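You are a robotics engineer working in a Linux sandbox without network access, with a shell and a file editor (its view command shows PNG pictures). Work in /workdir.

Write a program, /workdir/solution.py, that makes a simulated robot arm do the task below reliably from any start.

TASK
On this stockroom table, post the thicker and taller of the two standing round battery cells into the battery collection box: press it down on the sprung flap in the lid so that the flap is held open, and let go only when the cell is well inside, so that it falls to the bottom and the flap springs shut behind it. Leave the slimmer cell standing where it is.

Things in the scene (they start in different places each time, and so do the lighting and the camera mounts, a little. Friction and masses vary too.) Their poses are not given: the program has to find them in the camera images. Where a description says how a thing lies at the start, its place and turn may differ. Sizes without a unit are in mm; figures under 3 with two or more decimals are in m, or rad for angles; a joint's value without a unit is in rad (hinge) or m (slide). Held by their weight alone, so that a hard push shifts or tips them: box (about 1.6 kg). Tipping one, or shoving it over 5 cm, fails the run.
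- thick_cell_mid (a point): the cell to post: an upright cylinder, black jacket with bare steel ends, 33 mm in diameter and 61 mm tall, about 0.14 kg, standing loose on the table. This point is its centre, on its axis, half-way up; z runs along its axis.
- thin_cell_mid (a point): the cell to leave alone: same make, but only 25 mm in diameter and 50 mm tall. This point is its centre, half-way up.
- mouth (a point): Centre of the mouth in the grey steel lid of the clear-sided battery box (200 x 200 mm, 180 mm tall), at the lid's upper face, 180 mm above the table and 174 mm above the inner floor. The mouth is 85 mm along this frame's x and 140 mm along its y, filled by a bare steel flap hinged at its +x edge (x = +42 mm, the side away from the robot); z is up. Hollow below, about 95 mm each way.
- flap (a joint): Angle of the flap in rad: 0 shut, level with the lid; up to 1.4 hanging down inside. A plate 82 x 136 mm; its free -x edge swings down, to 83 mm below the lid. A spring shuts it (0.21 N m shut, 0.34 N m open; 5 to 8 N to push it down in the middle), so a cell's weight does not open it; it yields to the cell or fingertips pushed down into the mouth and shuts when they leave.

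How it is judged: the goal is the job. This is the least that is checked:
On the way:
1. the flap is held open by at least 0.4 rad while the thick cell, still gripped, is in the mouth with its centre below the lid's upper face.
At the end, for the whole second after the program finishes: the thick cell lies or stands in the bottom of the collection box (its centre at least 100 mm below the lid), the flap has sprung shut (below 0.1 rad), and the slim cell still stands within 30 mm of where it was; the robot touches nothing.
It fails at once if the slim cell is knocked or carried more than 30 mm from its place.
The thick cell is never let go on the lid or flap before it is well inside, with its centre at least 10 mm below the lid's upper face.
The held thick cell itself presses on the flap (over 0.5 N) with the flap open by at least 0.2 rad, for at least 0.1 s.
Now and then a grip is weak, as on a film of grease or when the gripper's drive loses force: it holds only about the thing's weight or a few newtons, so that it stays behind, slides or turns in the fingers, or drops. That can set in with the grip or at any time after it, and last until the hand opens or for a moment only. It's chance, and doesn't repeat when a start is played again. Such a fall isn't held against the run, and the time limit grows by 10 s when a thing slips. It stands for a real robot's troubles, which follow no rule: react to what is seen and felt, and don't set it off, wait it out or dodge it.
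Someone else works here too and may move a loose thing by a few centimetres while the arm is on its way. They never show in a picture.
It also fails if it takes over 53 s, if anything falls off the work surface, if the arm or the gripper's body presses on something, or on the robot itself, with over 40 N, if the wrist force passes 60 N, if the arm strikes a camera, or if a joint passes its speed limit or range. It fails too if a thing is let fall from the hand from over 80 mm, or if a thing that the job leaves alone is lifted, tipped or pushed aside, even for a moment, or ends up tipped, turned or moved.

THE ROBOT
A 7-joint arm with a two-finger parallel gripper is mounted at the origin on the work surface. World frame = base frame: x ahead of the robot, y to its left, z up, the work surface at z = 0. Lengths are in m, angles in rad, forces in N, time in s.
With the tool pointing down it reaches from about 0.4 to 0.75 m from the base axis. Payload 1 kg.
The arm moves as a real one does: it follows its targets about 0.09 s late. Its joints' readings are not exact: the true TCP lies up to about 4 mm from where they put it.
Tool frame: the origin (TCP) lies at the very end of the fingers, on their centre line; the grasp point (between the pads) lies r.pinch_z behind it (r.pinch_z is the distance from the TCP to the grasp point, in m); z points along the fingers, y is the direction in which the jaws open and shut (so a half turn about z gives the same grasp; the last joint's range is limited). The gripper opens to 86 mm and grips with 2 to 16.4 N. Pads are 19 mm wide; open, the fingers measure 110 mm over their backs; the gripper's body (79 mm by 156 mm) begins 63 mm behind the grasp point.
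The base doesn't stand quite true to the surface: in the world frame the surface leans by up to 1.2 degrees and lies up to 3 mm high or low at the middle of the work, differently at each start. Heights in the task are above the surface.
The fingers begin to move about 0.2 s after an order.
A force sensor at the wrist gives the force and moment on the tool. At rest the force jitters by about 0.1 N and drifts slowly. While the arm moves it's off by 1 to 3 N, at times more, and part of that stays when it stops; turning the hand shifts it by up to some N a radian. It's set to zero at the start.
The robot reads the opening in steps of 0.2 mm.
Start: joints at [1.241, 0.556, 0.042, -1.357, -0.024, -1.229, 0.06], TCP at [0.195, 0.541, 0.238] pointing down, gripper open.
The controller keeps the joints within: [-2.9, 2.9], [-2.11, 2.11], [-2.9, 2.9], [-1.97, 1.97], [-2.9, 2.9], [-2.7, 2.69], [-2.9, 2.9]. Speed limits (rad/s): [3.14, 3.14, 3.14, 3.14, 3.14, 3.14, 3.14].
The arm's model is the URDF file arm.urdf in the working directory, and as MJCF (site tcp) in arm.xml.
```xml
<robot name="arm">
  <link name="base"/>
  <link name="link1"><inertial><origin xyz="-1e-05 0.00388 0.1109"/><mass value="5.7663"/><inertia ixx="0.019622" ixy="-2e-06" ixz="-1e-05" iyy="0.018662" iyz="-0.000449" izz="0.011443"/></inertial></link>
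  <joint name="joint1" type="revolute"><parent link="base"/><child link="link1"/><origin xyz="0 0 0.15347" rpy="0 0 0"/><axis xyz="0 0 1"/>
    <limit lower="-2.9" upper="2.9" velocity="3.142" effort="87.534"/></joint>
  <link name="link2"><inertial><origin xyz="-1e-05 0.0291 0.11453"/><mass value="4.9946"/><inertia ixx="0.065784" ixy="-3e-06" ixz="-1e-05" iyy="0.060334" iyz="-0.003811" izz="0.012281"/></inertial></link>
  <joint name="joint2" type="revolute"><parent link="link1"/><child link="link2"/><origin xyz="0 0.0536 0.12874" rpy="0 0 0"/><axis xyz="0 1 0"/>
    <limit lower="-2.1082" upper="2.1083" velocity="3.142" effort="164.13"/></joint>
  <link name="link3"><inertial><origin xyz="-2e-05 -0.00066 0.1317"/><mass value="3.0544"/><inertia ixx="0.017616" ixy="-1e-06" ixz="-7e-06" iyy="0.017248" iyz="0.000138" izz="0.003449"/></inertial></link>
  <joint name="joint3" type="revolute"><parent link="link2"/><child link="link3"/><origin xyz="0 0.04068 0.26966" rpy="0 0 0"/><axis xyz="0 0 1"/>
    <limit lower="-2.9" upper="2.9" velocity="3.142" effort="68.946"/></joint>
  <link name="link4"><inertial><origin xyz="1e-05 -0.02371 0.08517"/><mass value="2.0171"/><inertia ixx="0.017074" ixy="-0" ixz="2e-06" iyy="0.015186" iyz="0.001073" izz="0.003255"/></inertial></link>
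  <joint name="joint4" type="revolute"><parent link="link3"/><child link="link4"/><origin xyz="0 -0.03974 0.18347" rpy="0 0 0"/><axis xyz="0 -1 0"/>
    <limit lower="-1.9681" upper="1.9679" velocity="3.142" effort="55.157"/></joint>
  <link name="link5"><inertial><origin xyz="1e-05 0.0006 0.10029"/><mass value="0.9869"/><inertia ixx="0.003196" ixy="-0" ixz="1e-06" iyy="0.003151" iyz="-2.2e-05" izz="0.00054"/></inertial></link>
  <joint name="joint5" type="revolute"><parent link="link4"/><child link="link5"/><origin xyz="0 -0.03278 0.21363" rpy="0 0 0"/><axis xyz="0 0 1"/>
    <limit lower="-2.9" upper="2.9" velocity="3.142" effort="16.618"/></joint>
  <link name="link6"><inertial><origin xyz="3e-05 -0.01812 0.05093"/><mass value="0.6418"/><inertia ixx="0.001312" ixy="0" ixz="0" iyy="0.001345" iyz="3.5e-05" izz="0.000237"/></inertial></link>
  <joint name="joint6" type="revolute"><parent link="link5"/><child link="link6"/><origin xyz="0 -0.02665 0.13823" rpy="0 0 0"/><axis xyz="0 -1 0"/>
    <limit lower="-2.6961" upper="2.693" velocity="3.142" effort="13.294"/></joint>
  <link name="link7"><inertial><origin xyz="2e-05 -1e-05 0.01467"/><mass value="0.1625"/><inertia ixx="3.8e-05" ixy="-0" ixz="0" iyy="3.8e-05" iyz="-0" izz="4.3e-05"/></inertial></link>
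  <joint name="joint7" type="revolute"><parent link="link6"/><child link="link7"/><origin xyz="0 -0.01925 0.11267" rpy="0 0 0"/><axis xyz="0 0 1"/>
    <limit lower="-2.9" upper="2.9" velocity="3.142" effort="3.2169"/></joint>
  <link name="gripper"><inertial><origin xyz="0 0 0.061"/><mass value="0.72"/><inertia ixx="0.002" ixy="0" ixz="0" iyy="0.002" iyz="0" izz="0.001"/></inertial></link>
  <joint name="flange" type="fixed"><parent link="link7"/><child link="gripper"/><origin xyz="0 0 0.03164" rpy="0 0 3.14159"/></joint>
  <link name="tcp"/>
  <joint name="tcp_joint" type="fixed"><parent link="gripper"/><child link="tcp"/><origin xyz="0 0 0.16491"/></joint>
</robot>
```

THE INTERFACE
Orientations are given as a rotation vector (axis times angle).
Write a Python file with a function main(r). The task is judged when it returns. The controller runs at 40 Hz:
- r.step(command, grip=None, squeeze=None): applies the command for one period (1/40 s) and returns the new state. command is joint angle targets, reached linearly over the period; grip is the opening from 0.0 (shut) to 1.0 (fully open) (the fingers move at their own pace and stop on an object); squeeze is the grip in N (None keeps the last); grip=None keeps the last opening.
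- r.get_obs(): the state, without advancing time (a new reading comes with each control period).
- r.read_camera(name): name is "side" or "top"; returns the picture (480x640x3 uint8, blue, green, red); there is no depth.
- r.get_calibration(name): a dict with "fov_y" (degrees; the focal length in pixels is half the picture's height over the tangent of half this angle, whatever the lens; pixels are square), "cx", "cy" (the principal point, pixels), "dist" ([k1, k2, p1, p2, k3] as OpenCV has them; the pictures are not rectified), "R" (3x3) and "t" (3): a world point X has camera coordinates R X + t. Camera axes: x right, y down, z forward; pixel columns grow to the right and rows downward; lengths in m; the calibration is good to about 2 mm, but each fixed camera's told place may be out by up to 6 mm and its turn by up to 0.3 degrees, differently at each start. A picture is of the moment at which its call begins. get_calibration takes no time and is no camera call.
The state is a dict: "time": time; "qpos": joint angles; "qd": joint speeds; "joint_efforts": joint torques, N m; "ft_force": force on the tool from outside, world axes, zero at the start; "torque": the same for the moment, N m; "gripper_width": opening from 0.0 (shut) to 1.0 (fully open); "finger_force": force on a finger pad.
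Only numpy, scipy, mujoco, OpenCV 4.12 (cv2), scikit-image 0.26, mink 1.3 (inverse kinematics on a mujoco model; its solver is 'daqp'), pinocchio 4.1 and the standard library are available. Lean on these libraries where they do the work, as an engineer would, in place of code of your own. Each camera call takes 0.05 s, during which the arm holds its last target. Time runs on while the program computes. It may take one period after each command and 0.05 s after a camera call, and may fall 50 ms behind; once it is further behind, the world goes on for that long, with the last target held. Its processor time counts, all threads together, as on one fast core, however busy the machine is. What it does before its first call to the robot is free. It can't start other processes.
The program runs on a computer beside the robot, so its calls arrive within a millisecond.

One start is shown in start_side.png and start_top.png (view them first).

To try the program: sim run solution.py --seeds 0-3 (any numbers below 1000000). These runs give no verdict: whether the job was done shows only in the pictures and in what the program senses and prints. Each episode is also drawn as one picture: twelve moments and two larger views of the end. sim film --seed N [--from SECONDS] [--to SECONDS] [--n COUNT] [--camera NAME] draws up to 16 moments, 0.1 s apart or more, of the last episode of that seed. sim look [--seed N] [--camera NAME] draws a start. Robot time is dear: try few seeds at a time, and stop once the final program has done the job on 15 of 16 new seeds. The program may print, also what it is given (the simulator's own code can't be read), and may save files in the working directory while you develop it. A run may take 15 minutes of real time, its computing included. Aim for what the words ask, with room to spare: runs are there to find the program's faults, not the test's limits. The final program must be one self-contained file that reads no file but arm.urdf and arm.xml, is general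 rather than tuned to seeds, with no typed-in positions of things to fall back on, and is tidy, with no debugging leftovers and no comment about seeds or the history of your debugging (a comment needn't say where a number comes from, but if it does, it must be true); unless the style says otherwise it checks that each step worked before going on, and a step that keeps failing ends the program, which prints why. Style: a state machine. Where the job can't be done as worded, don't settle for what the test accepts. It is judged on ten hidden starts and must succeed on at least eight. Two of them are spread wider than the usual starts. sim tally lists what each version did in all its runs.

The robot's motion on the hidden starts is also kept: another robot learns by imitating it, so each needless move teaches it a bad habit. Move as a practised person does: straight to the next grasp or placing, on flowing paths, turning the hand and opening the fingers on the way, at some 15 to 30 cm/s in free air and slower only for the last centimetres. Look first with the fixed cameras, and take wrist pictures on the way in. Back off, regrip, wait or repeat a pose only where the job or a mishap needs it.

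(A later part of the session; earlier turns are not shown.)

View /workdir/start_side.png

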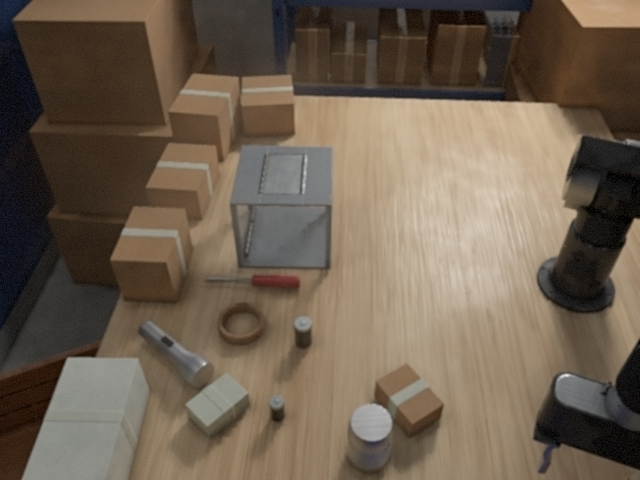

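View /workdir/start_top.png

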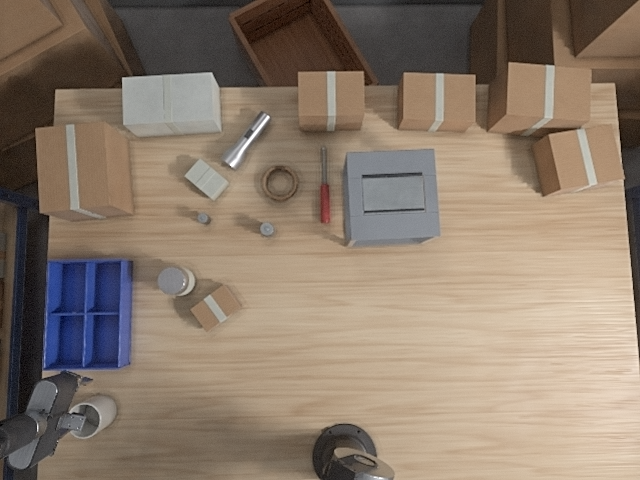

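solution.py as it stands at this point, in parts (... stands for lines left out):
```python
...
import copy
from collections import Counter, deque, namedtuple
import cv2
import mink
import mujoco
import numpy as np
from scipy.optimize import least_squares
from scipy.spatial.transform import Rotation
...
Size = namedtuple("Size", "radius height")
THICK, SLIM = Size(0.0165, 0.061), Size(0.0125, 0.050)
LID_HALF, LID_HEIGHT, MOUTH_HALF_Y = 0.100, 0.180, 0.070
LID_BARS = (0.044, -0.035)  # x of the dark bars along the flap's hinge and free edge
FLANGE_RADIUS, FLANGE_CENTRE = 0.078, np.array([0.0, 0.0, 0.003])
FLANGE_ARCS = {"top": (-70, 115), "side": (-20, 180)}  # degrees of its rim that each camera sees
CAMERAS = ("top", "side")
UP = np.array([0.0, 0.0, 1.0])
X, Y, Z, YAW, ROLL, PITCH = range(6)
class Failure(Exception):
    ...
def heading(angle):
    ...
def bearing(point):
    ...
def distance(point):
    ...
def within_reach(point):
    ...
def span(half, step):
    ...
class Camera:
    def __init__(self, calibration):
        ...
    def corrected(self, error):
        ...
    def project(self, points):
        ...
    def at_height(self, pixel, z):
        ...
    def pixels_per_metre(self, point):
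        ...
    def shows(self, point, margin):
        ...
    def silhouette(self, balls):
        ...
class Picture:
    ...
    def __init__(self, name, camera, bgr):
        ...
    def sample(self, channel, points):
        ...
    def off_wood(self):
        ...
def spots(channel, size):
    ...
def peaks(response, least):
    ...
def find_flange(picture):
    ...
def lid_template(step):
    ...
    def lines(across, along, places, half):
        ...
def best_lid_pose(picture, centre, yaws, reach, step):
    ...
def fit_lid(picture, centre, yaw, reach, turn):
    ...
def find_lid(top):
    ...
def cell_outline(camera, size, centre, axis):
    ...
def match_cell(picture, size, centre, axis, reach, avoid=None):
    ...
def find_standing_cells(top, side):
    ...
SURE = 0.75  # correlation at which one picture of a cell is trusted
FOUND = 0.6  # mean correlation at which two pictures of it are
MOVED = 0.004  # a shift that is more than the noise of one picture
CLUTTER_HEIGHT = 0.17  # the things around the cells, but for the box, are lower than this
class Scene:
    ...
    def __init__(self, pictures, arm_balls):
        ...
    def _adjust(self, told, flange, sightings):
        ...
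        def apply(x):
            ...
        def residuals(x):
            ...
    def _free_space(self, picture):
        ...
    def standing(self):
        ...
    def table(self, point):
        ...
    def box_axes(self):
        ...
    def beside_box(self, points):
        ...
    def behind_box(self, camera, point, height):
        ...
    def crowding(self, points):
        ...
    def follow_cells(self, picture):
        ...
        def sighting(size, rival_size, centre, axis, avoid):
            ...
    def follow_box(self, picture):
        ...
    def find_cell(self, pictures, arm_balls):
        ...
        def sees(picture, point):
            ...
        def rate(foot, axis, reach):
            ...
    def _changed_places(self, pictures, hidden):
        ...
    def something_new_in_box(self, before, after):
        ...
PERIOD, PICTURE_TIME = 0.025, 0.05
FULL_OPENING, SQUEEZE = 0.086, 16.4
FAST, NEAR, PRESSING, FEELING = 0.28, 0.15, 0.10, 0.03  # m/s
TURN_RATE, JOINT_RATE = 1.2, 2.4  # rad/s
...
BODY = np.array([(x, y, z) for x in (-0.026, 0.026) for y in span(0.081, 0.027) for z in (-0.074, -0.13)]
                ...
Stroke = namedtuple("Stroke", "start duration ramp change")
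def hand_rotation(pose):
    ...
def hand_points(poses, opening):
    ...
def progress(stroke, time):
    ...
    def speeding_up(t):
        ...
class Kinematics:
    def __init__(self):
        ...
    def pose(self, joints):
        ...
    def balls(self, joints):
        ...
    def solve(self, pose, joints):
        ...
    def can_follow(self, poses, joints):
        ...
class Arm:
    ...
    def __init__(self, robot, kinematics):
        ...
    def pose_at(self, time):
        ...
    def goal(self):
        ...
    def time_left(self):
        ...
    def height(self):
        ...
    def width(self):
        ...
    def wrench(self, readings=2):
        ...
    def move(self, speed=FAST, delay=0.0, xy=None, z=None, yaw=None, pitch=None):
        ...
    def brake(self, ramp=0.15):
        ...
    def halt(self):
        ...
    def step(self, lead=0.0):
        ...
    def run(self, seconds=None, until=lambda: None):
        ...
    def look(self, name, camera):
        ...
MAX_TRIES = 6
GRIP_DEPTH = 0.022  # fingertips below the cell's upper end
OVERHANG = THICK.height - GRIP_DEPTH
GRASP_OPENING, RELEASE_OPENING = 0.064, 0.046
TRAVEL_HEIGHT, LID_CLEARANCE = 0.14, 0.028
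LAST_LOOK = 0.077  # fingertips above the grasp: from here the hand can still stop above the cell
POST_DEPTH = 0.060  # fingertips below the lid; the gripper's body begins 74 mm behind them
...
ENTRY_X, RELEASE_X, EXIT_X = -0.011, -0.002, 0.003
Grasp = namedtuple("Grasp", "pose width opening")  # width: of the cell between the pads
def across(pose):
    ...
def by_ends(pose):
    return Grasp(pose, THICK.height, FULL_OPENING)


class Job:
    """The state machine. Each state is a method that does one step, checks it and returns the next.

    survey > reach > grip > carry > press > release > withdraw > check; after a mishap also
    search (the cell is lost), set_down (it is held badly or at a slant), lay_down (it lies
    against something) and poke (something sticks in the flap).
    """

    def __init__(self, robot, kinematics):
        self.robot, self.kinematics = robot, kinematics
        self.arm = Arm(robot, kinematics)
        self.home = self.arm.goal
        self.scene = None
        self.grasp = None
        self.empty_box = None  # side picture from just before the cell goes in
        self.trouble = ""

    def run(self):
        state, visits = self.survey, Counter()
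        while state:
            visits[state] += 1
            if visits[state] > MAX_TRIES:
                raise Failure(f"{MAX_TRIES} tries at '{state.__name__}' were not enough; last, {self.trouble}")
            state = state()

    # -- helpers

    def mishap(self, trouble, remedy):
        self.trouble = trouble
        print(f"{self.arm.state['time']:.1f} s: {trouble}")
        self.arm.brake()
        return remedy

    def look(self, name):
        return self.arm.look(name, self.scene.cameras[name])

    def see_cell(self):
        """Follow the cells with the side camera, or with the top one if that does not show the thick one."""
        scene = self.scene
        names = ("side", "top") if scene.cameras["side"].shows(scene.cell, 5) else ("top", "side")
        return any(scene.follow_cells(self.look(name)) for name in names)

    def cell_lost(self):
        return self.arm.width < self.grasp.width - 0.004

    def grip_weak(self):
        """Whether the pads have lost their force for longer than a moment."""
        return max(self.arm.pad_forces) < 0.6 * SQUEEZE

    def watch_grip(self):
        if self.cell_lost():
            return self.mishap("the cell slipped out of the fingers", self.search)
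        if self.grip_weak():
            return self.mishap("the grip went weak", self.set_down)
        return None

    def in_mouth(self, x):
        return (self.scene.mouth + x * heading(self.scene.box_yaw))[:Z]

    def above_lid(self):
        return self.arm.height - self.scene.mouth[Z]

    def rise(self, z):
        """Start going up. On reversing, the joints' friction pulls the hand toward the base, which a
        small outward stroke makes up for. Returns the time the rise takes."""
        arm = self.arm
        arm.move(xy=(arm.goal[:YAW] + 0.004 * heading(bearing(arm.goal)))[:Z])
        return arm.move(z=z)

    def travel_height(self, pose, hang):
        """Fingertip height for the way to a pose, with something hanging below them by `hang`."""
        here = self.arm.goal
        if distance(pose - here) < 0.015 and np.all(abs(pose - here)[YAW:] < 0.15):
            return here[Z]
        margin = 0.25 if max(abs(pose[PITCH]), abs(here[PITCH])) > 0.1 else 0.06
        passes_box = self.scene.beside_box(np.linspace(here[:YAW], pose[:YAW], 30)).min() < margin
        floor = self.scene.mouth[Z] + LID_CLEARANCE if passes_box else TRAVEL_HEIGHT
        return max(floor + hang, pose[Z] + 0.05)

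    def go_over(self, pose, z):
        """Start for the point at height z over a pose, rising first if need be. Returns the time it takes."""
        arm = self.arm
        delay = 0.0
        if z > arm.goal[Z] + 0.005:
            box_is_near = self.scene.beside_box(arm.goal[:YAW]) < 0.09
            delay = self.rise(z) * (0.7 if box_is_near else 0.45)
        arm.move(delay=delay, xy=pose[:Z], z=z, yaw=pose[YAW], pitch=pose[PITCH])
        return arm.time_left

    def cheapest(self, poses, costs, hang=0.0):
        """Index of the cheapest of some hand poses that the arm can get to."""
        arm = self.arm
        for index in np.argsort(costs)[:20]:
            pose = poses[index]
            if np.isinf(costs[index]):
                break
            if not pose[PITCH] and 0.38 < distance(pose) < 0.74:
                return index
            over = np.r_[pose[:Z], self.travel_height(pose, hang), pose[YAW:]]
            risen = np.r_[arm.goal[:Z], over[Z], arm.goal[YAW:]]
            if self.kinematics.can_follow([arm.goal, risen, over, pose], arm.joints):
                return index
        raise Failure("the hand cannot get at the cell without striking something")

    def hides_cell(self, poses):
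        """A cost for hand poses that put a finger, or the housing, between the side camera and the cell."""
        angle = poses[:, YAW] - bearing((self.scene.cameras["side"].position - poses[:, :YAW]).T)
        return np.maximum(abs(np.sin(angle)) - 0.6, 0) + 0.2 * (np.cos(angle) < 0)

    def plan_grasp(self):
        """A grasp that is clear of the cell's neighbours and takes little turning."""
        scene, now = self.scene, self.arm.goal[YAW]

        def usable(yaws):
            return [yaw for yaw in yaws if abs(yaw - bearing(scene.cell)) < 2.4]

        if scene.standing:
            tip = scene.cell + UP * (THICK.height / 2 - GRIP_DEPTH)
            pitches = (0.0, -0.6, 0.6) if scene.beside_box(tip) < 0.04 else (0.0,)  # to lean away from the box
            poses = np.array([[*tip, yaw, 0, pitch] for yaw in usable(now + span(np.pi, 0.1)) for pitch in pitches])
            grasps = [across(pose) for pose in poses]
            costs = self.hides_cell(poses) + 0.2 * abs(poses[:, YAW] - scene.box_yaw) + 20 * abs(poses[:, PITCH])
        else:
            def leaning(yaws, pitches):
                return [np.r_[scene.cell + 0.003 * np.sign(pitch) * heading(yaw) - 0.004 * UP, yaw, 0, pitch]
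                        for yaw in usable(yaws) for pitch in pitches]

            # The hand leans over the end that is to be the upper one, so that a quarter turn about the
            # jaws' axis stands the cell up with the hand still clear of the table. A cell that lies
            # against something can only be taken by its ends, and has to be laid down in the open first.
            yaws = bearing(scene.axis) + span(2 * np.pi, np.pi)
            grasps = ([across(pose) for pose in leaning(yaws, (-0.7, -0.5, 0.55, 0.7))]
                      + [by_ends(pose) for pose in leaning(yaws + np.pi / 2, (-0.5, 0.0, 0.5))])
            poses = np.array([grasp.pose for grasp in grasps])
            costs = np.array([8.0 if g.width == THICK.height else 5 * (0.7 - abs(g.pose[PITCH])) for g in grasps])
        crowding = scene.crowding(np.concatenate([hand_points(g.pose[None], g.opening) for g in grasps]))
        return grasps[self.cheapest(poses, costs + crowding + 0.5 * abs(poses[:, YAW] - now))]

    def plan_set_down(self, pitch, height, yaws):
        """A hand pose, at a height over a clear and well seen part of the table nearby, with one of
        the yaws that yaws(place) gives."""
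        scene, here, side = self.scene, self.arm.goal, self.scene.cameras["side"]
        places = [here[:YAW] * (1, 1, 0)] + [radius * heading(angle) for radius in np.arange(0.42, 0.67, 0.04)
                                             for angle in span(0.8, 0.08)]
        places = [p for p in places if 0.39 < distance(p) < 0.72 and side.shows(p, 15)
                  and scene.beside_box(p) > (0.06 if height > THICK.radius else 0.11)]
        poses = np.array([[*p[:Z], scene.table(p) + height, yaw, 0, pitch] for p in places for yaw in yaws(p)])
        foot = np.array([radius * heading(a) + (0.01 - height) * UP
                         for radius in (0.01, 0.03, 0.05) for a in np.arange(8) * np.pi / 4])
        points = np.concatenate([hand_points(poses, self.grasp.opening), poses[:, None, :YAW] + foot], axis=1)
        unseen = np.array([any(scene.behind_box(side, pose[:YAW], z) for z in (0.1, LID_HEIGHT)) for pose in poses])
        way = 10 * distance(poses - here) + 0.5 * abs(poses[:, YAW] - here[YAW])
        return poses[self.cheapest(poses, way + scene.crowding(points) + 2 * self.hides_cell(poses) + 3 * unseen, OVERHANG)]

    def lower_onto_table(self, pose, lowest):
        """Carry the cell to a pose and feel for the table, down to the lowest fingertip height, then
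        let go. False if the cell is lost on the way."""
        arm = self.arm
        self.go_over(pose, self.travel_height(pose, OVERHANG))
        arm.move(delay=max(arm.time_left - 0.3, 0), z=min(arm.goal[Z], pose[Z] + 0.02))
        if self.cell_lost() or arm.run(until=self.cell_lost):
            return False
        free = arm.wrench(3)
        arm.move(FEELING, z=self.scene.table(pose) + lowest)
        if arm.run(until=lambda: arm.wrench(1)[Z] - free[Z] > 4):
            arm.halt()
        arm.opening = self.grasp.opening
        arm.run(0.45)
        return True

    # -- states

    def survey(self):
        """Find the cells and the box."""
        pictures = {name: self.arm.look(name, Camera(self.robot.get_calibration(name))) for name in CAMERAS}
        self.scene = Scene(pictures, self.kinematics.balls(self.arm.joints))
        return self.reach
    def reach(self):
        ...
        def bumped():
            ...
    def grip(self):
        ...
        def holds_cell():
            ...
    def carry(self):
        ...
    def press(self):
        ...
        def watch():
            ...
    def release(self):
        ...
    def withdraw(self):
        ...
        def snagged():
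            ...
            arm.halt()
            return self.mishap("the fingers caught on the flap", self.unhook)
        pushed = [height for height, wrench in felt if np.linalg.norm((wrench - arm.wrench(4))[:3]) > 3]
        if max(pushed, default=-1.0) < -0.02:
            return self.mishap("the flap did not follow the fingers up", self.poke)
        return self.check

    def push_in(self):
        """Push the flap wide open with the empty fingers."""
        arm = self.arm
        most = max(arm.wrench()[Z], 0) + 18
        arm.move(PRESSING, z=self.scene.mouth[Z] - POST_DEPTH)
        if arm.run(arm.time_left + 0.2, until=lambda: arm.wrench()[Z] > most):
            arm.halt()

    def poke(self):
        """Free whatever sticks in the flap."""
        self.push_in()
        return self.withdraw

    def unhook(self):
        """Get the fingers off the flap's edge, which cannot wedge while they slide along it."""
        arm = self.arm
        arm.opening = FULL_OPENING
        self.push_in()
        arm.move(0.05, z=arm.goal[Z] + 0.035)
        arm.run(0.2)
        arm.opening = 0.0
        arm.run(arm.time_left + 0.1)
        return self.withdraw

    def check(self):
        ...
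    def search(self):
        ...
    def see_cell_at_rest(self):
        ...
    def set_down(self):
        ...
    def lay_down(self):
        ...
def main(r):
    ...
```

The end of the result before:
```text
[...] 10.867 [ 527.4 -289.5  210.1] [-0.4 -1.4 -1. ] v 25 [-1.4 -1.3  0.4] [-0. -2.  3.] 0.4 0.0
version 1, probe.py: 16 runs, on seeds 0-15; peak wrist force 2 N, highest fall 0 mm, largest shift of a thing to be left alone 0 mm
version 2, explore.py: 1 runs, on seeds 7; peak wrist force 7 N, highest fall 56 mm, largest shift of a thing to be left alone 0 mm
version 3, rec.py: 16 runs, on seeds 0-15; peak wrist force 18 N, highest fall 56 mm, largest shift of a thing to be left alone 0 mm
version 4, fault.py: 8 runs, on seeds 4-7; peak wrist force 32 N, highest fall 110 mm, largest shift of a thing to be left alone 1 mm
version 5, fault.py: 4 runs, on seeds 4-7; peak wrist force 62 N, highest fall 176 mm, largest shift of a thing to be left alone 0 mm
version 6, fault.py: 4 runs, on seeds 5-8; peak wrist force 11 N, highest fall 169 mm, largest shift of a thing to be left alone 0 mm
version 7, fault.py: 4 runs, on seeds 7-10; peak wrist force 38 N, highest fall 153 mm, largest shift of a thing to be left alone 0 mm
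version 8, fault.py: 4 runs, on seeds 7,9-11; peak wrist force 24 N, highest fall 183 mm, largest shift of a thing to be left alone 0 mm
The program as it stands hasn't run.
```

```bash
cd /workdir && python3 - <<'P'
s=open('solution.py').read()
def rep(a,b):
    global s
    assert s.count(a)==1,(s.count(a),a)
    s=s.replace(a,b)
rep("""    against something) and poke (something sticks in the flap).
""","""    against something), poke (the flap sticks open) and unhook (the fingers catch on the flap).
""")
rep("Get the fingers off the flap's edge, which cannot wedge while they slide along it.","Work the fingers off the flap's edge; sliding along it as they shut loosens its hold.")
push=s[s.index("    def push_in(self):"):s.index("    def poke(self):")]
s=s.replace(push,"")
rep("    # -- states\n",push+"    # -- states\n")
open('solution.py','w').write(s)
P
python3 -m pyflakes solution.py 2>&1 | head; awk 'length>125' solution.py | wc -l; sim run solution.py --seeds 100-103
```

```text
0
seed 100: ran (11.16 s, 1.11 s of it while the program computed)
  peaks (forces smoothed over 0.04 s; joint_speed as a share of its limit): {'wrist_N': 6.64, 'joint_speed': 0.32}
  printed:
    Done: the cell is in the box and the flap has shut.
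seed 101: ran (10.0 s, 0.2 s of it while the program computed)
  peaks (forces smoothed over 0.04 s; joint_speed as a share of its limit): {'wrist_N': 6.92, 'joint_speed': 0.21}
  printed:
    Done: the cell is in the box and the flap has shut.
seed 102: ran (11.89 s, 1.32 s of it while the program computed)
  peaks (forces smoothed over 0.04 s; joint_speed as a share of its limit): {'wrist_N': 6.96, 'joint_speed': 0.2}; upsets: ['thick_cell was moved 26 mm at 2.5 s']
  printed:
    Done: the cell is in the box and the flap has shut.
seed 103: ran (11.15 s, 1.07 s of it while the program computed)
  peaks (forces smoothed over 0.04 s; joint_speed as a share of its limit): {'wrist_N': 6.66, 'joint_speed': 0.34}; upsets: ['thick_cell was moved 18 mm at 2.9 s']
  printed:
    Done: the cell is in the box and the flap has shut.
seed 100 drawn, picture: /workdir/pics/film_61_100.png
seed 101 drawn, picture: /workdir/pics/film_61_101.png
seed 102 drawn, picture: /workdir/pics/film_61_102.png
seed 103 drawn, picture: /workdir/pics/film_61_103.png
4 run
```

View /workdir/pics/film_61_102.png

```bash
cd /workdir && cat rec.py dev/prof.py; uptime; nproc
```

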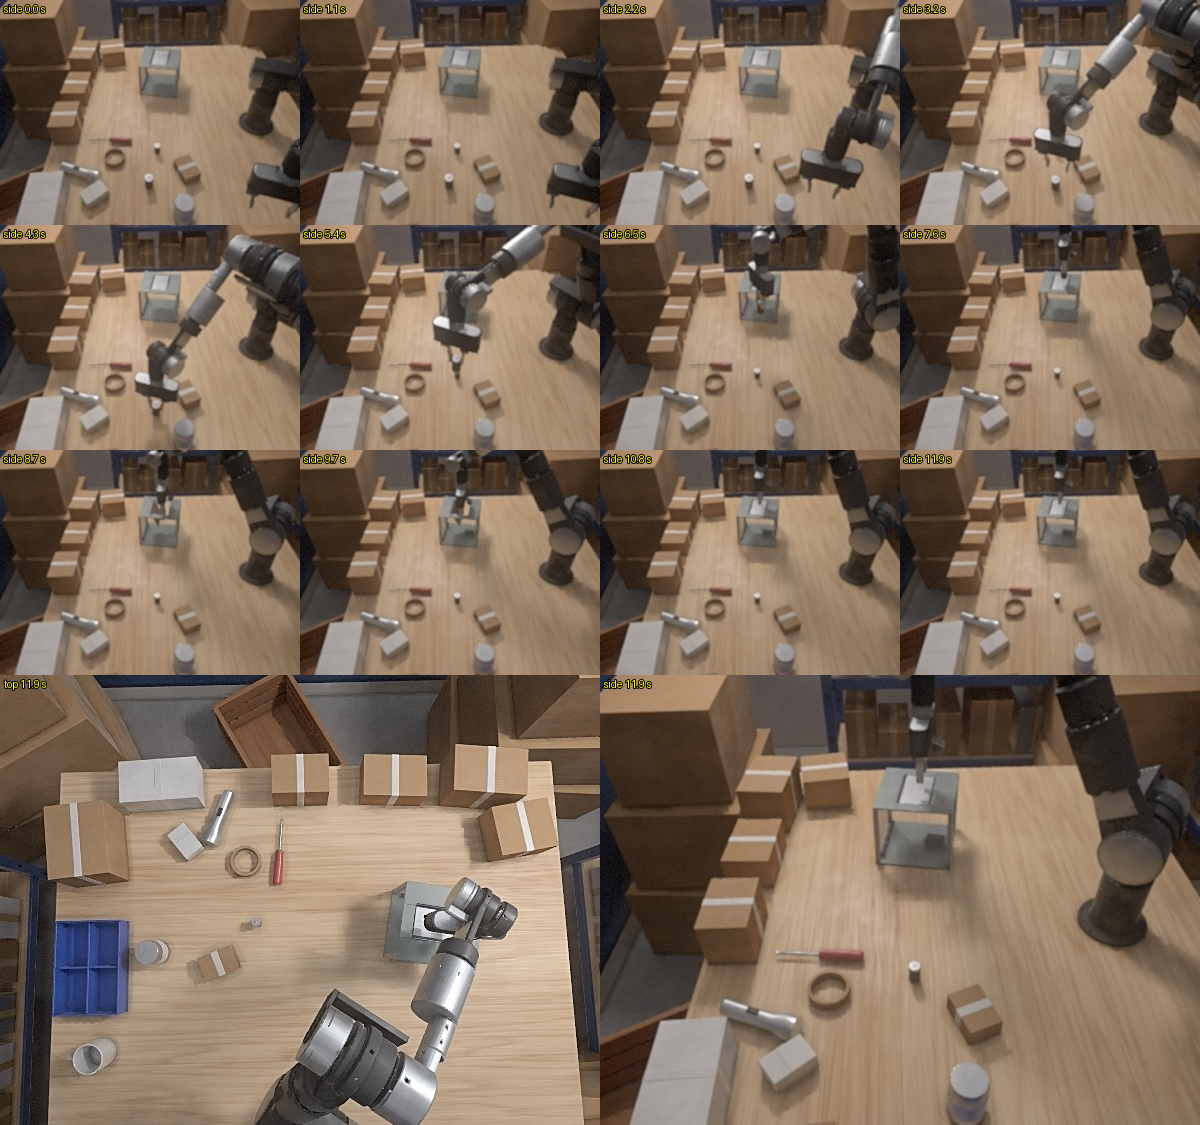

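```text
import sys,pickle,os,time,numpy as np
sys.path.insert(0,'/workdir'); np.set_printoptions(precision=1,suppress=True,linewidth=200)
import solution
class Rec:
    def __init__(s,r): s.r=r; s.pinch_z=r.pinch_z; s.log=[]; s.pics=[]; s.cal={}
    def get_obs(s): return s.r.get_obs()
    def get_calibration(s,n): s.cal[n]=s.r.get_calibration(n); return s.cal[n]
    def read_camera(s,n):
        im=s.r.read_camera(n); s.pics.append((n,im,s.log[-1][2] if s.log else None)); return im
    def step(s,q,grip=None,squeeze=None):
        o=s.r.step(q,grip=grip,squeeze=squeeze); s.log.append((np.array(q),grip,o)); return o
def main(r,cls=Rec):
    R=cls(r)
    try: solution.main(R)
    finally:
        k=f'{time.time():.3f}'.replace('.','')[-8:]; print('key',k)
        pickle.dump((R.cal,R.log,R.pics),open(f'/workdir/data/r{k}.pkl','wb'))
from lg import *
for tag in sys.argv[1:]:
    sc,log,pics=ld(tag)
    P=np.array([K.pose(o['qpos']) for q,g,o in log]); F=np.array([o['ft_force'] for q,g,o in log]); M=np.array([o['torque'] for q,g,o in log]); G=np.array([g for q,g,o in log])
    h=(P[:,2]-sc.mouth[2])*1e3; near=np.linalg.norm(P[:,:2]-sc.mouth[:2],axis=1)<.03
    i=np.where(near&(G==0))[0]
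    if not len(i): continue
    ex,ey=heading(sc.box_yaw),heading(sc.box_yaw+np.pi/2)
    b=i[(h[i]>48)][-8:]; f=F-F[b].mean(0); m=(M-M[b].mean(0))@ey
    c=i[np.argmax(f[i,2]>2.5)]; at=[i[np.argmax(h[i]<v)] for v in (30,20,10,0,-10,-20,-30,-40,-50,-60)]
    w=np.where(near&(G>0.1)&(np.arange(len(G))>i[-1]))[0]
    fe=F-F[w[-3:]].mean(0); k=w[np.linalg.norm(fe[w],axis=1)>2.5][-1]
    print(tag,f'contact {h[c]:.1f} Fz',f[at,2],'My',(m[at]*100).round(),f'Fx {f[at[-1]]@ex:.1f} leave {h[k]:.0f}')
 07:20:56 up 52 min,  0 users,  load average: 3.47, 2.31, 1.63
4
```

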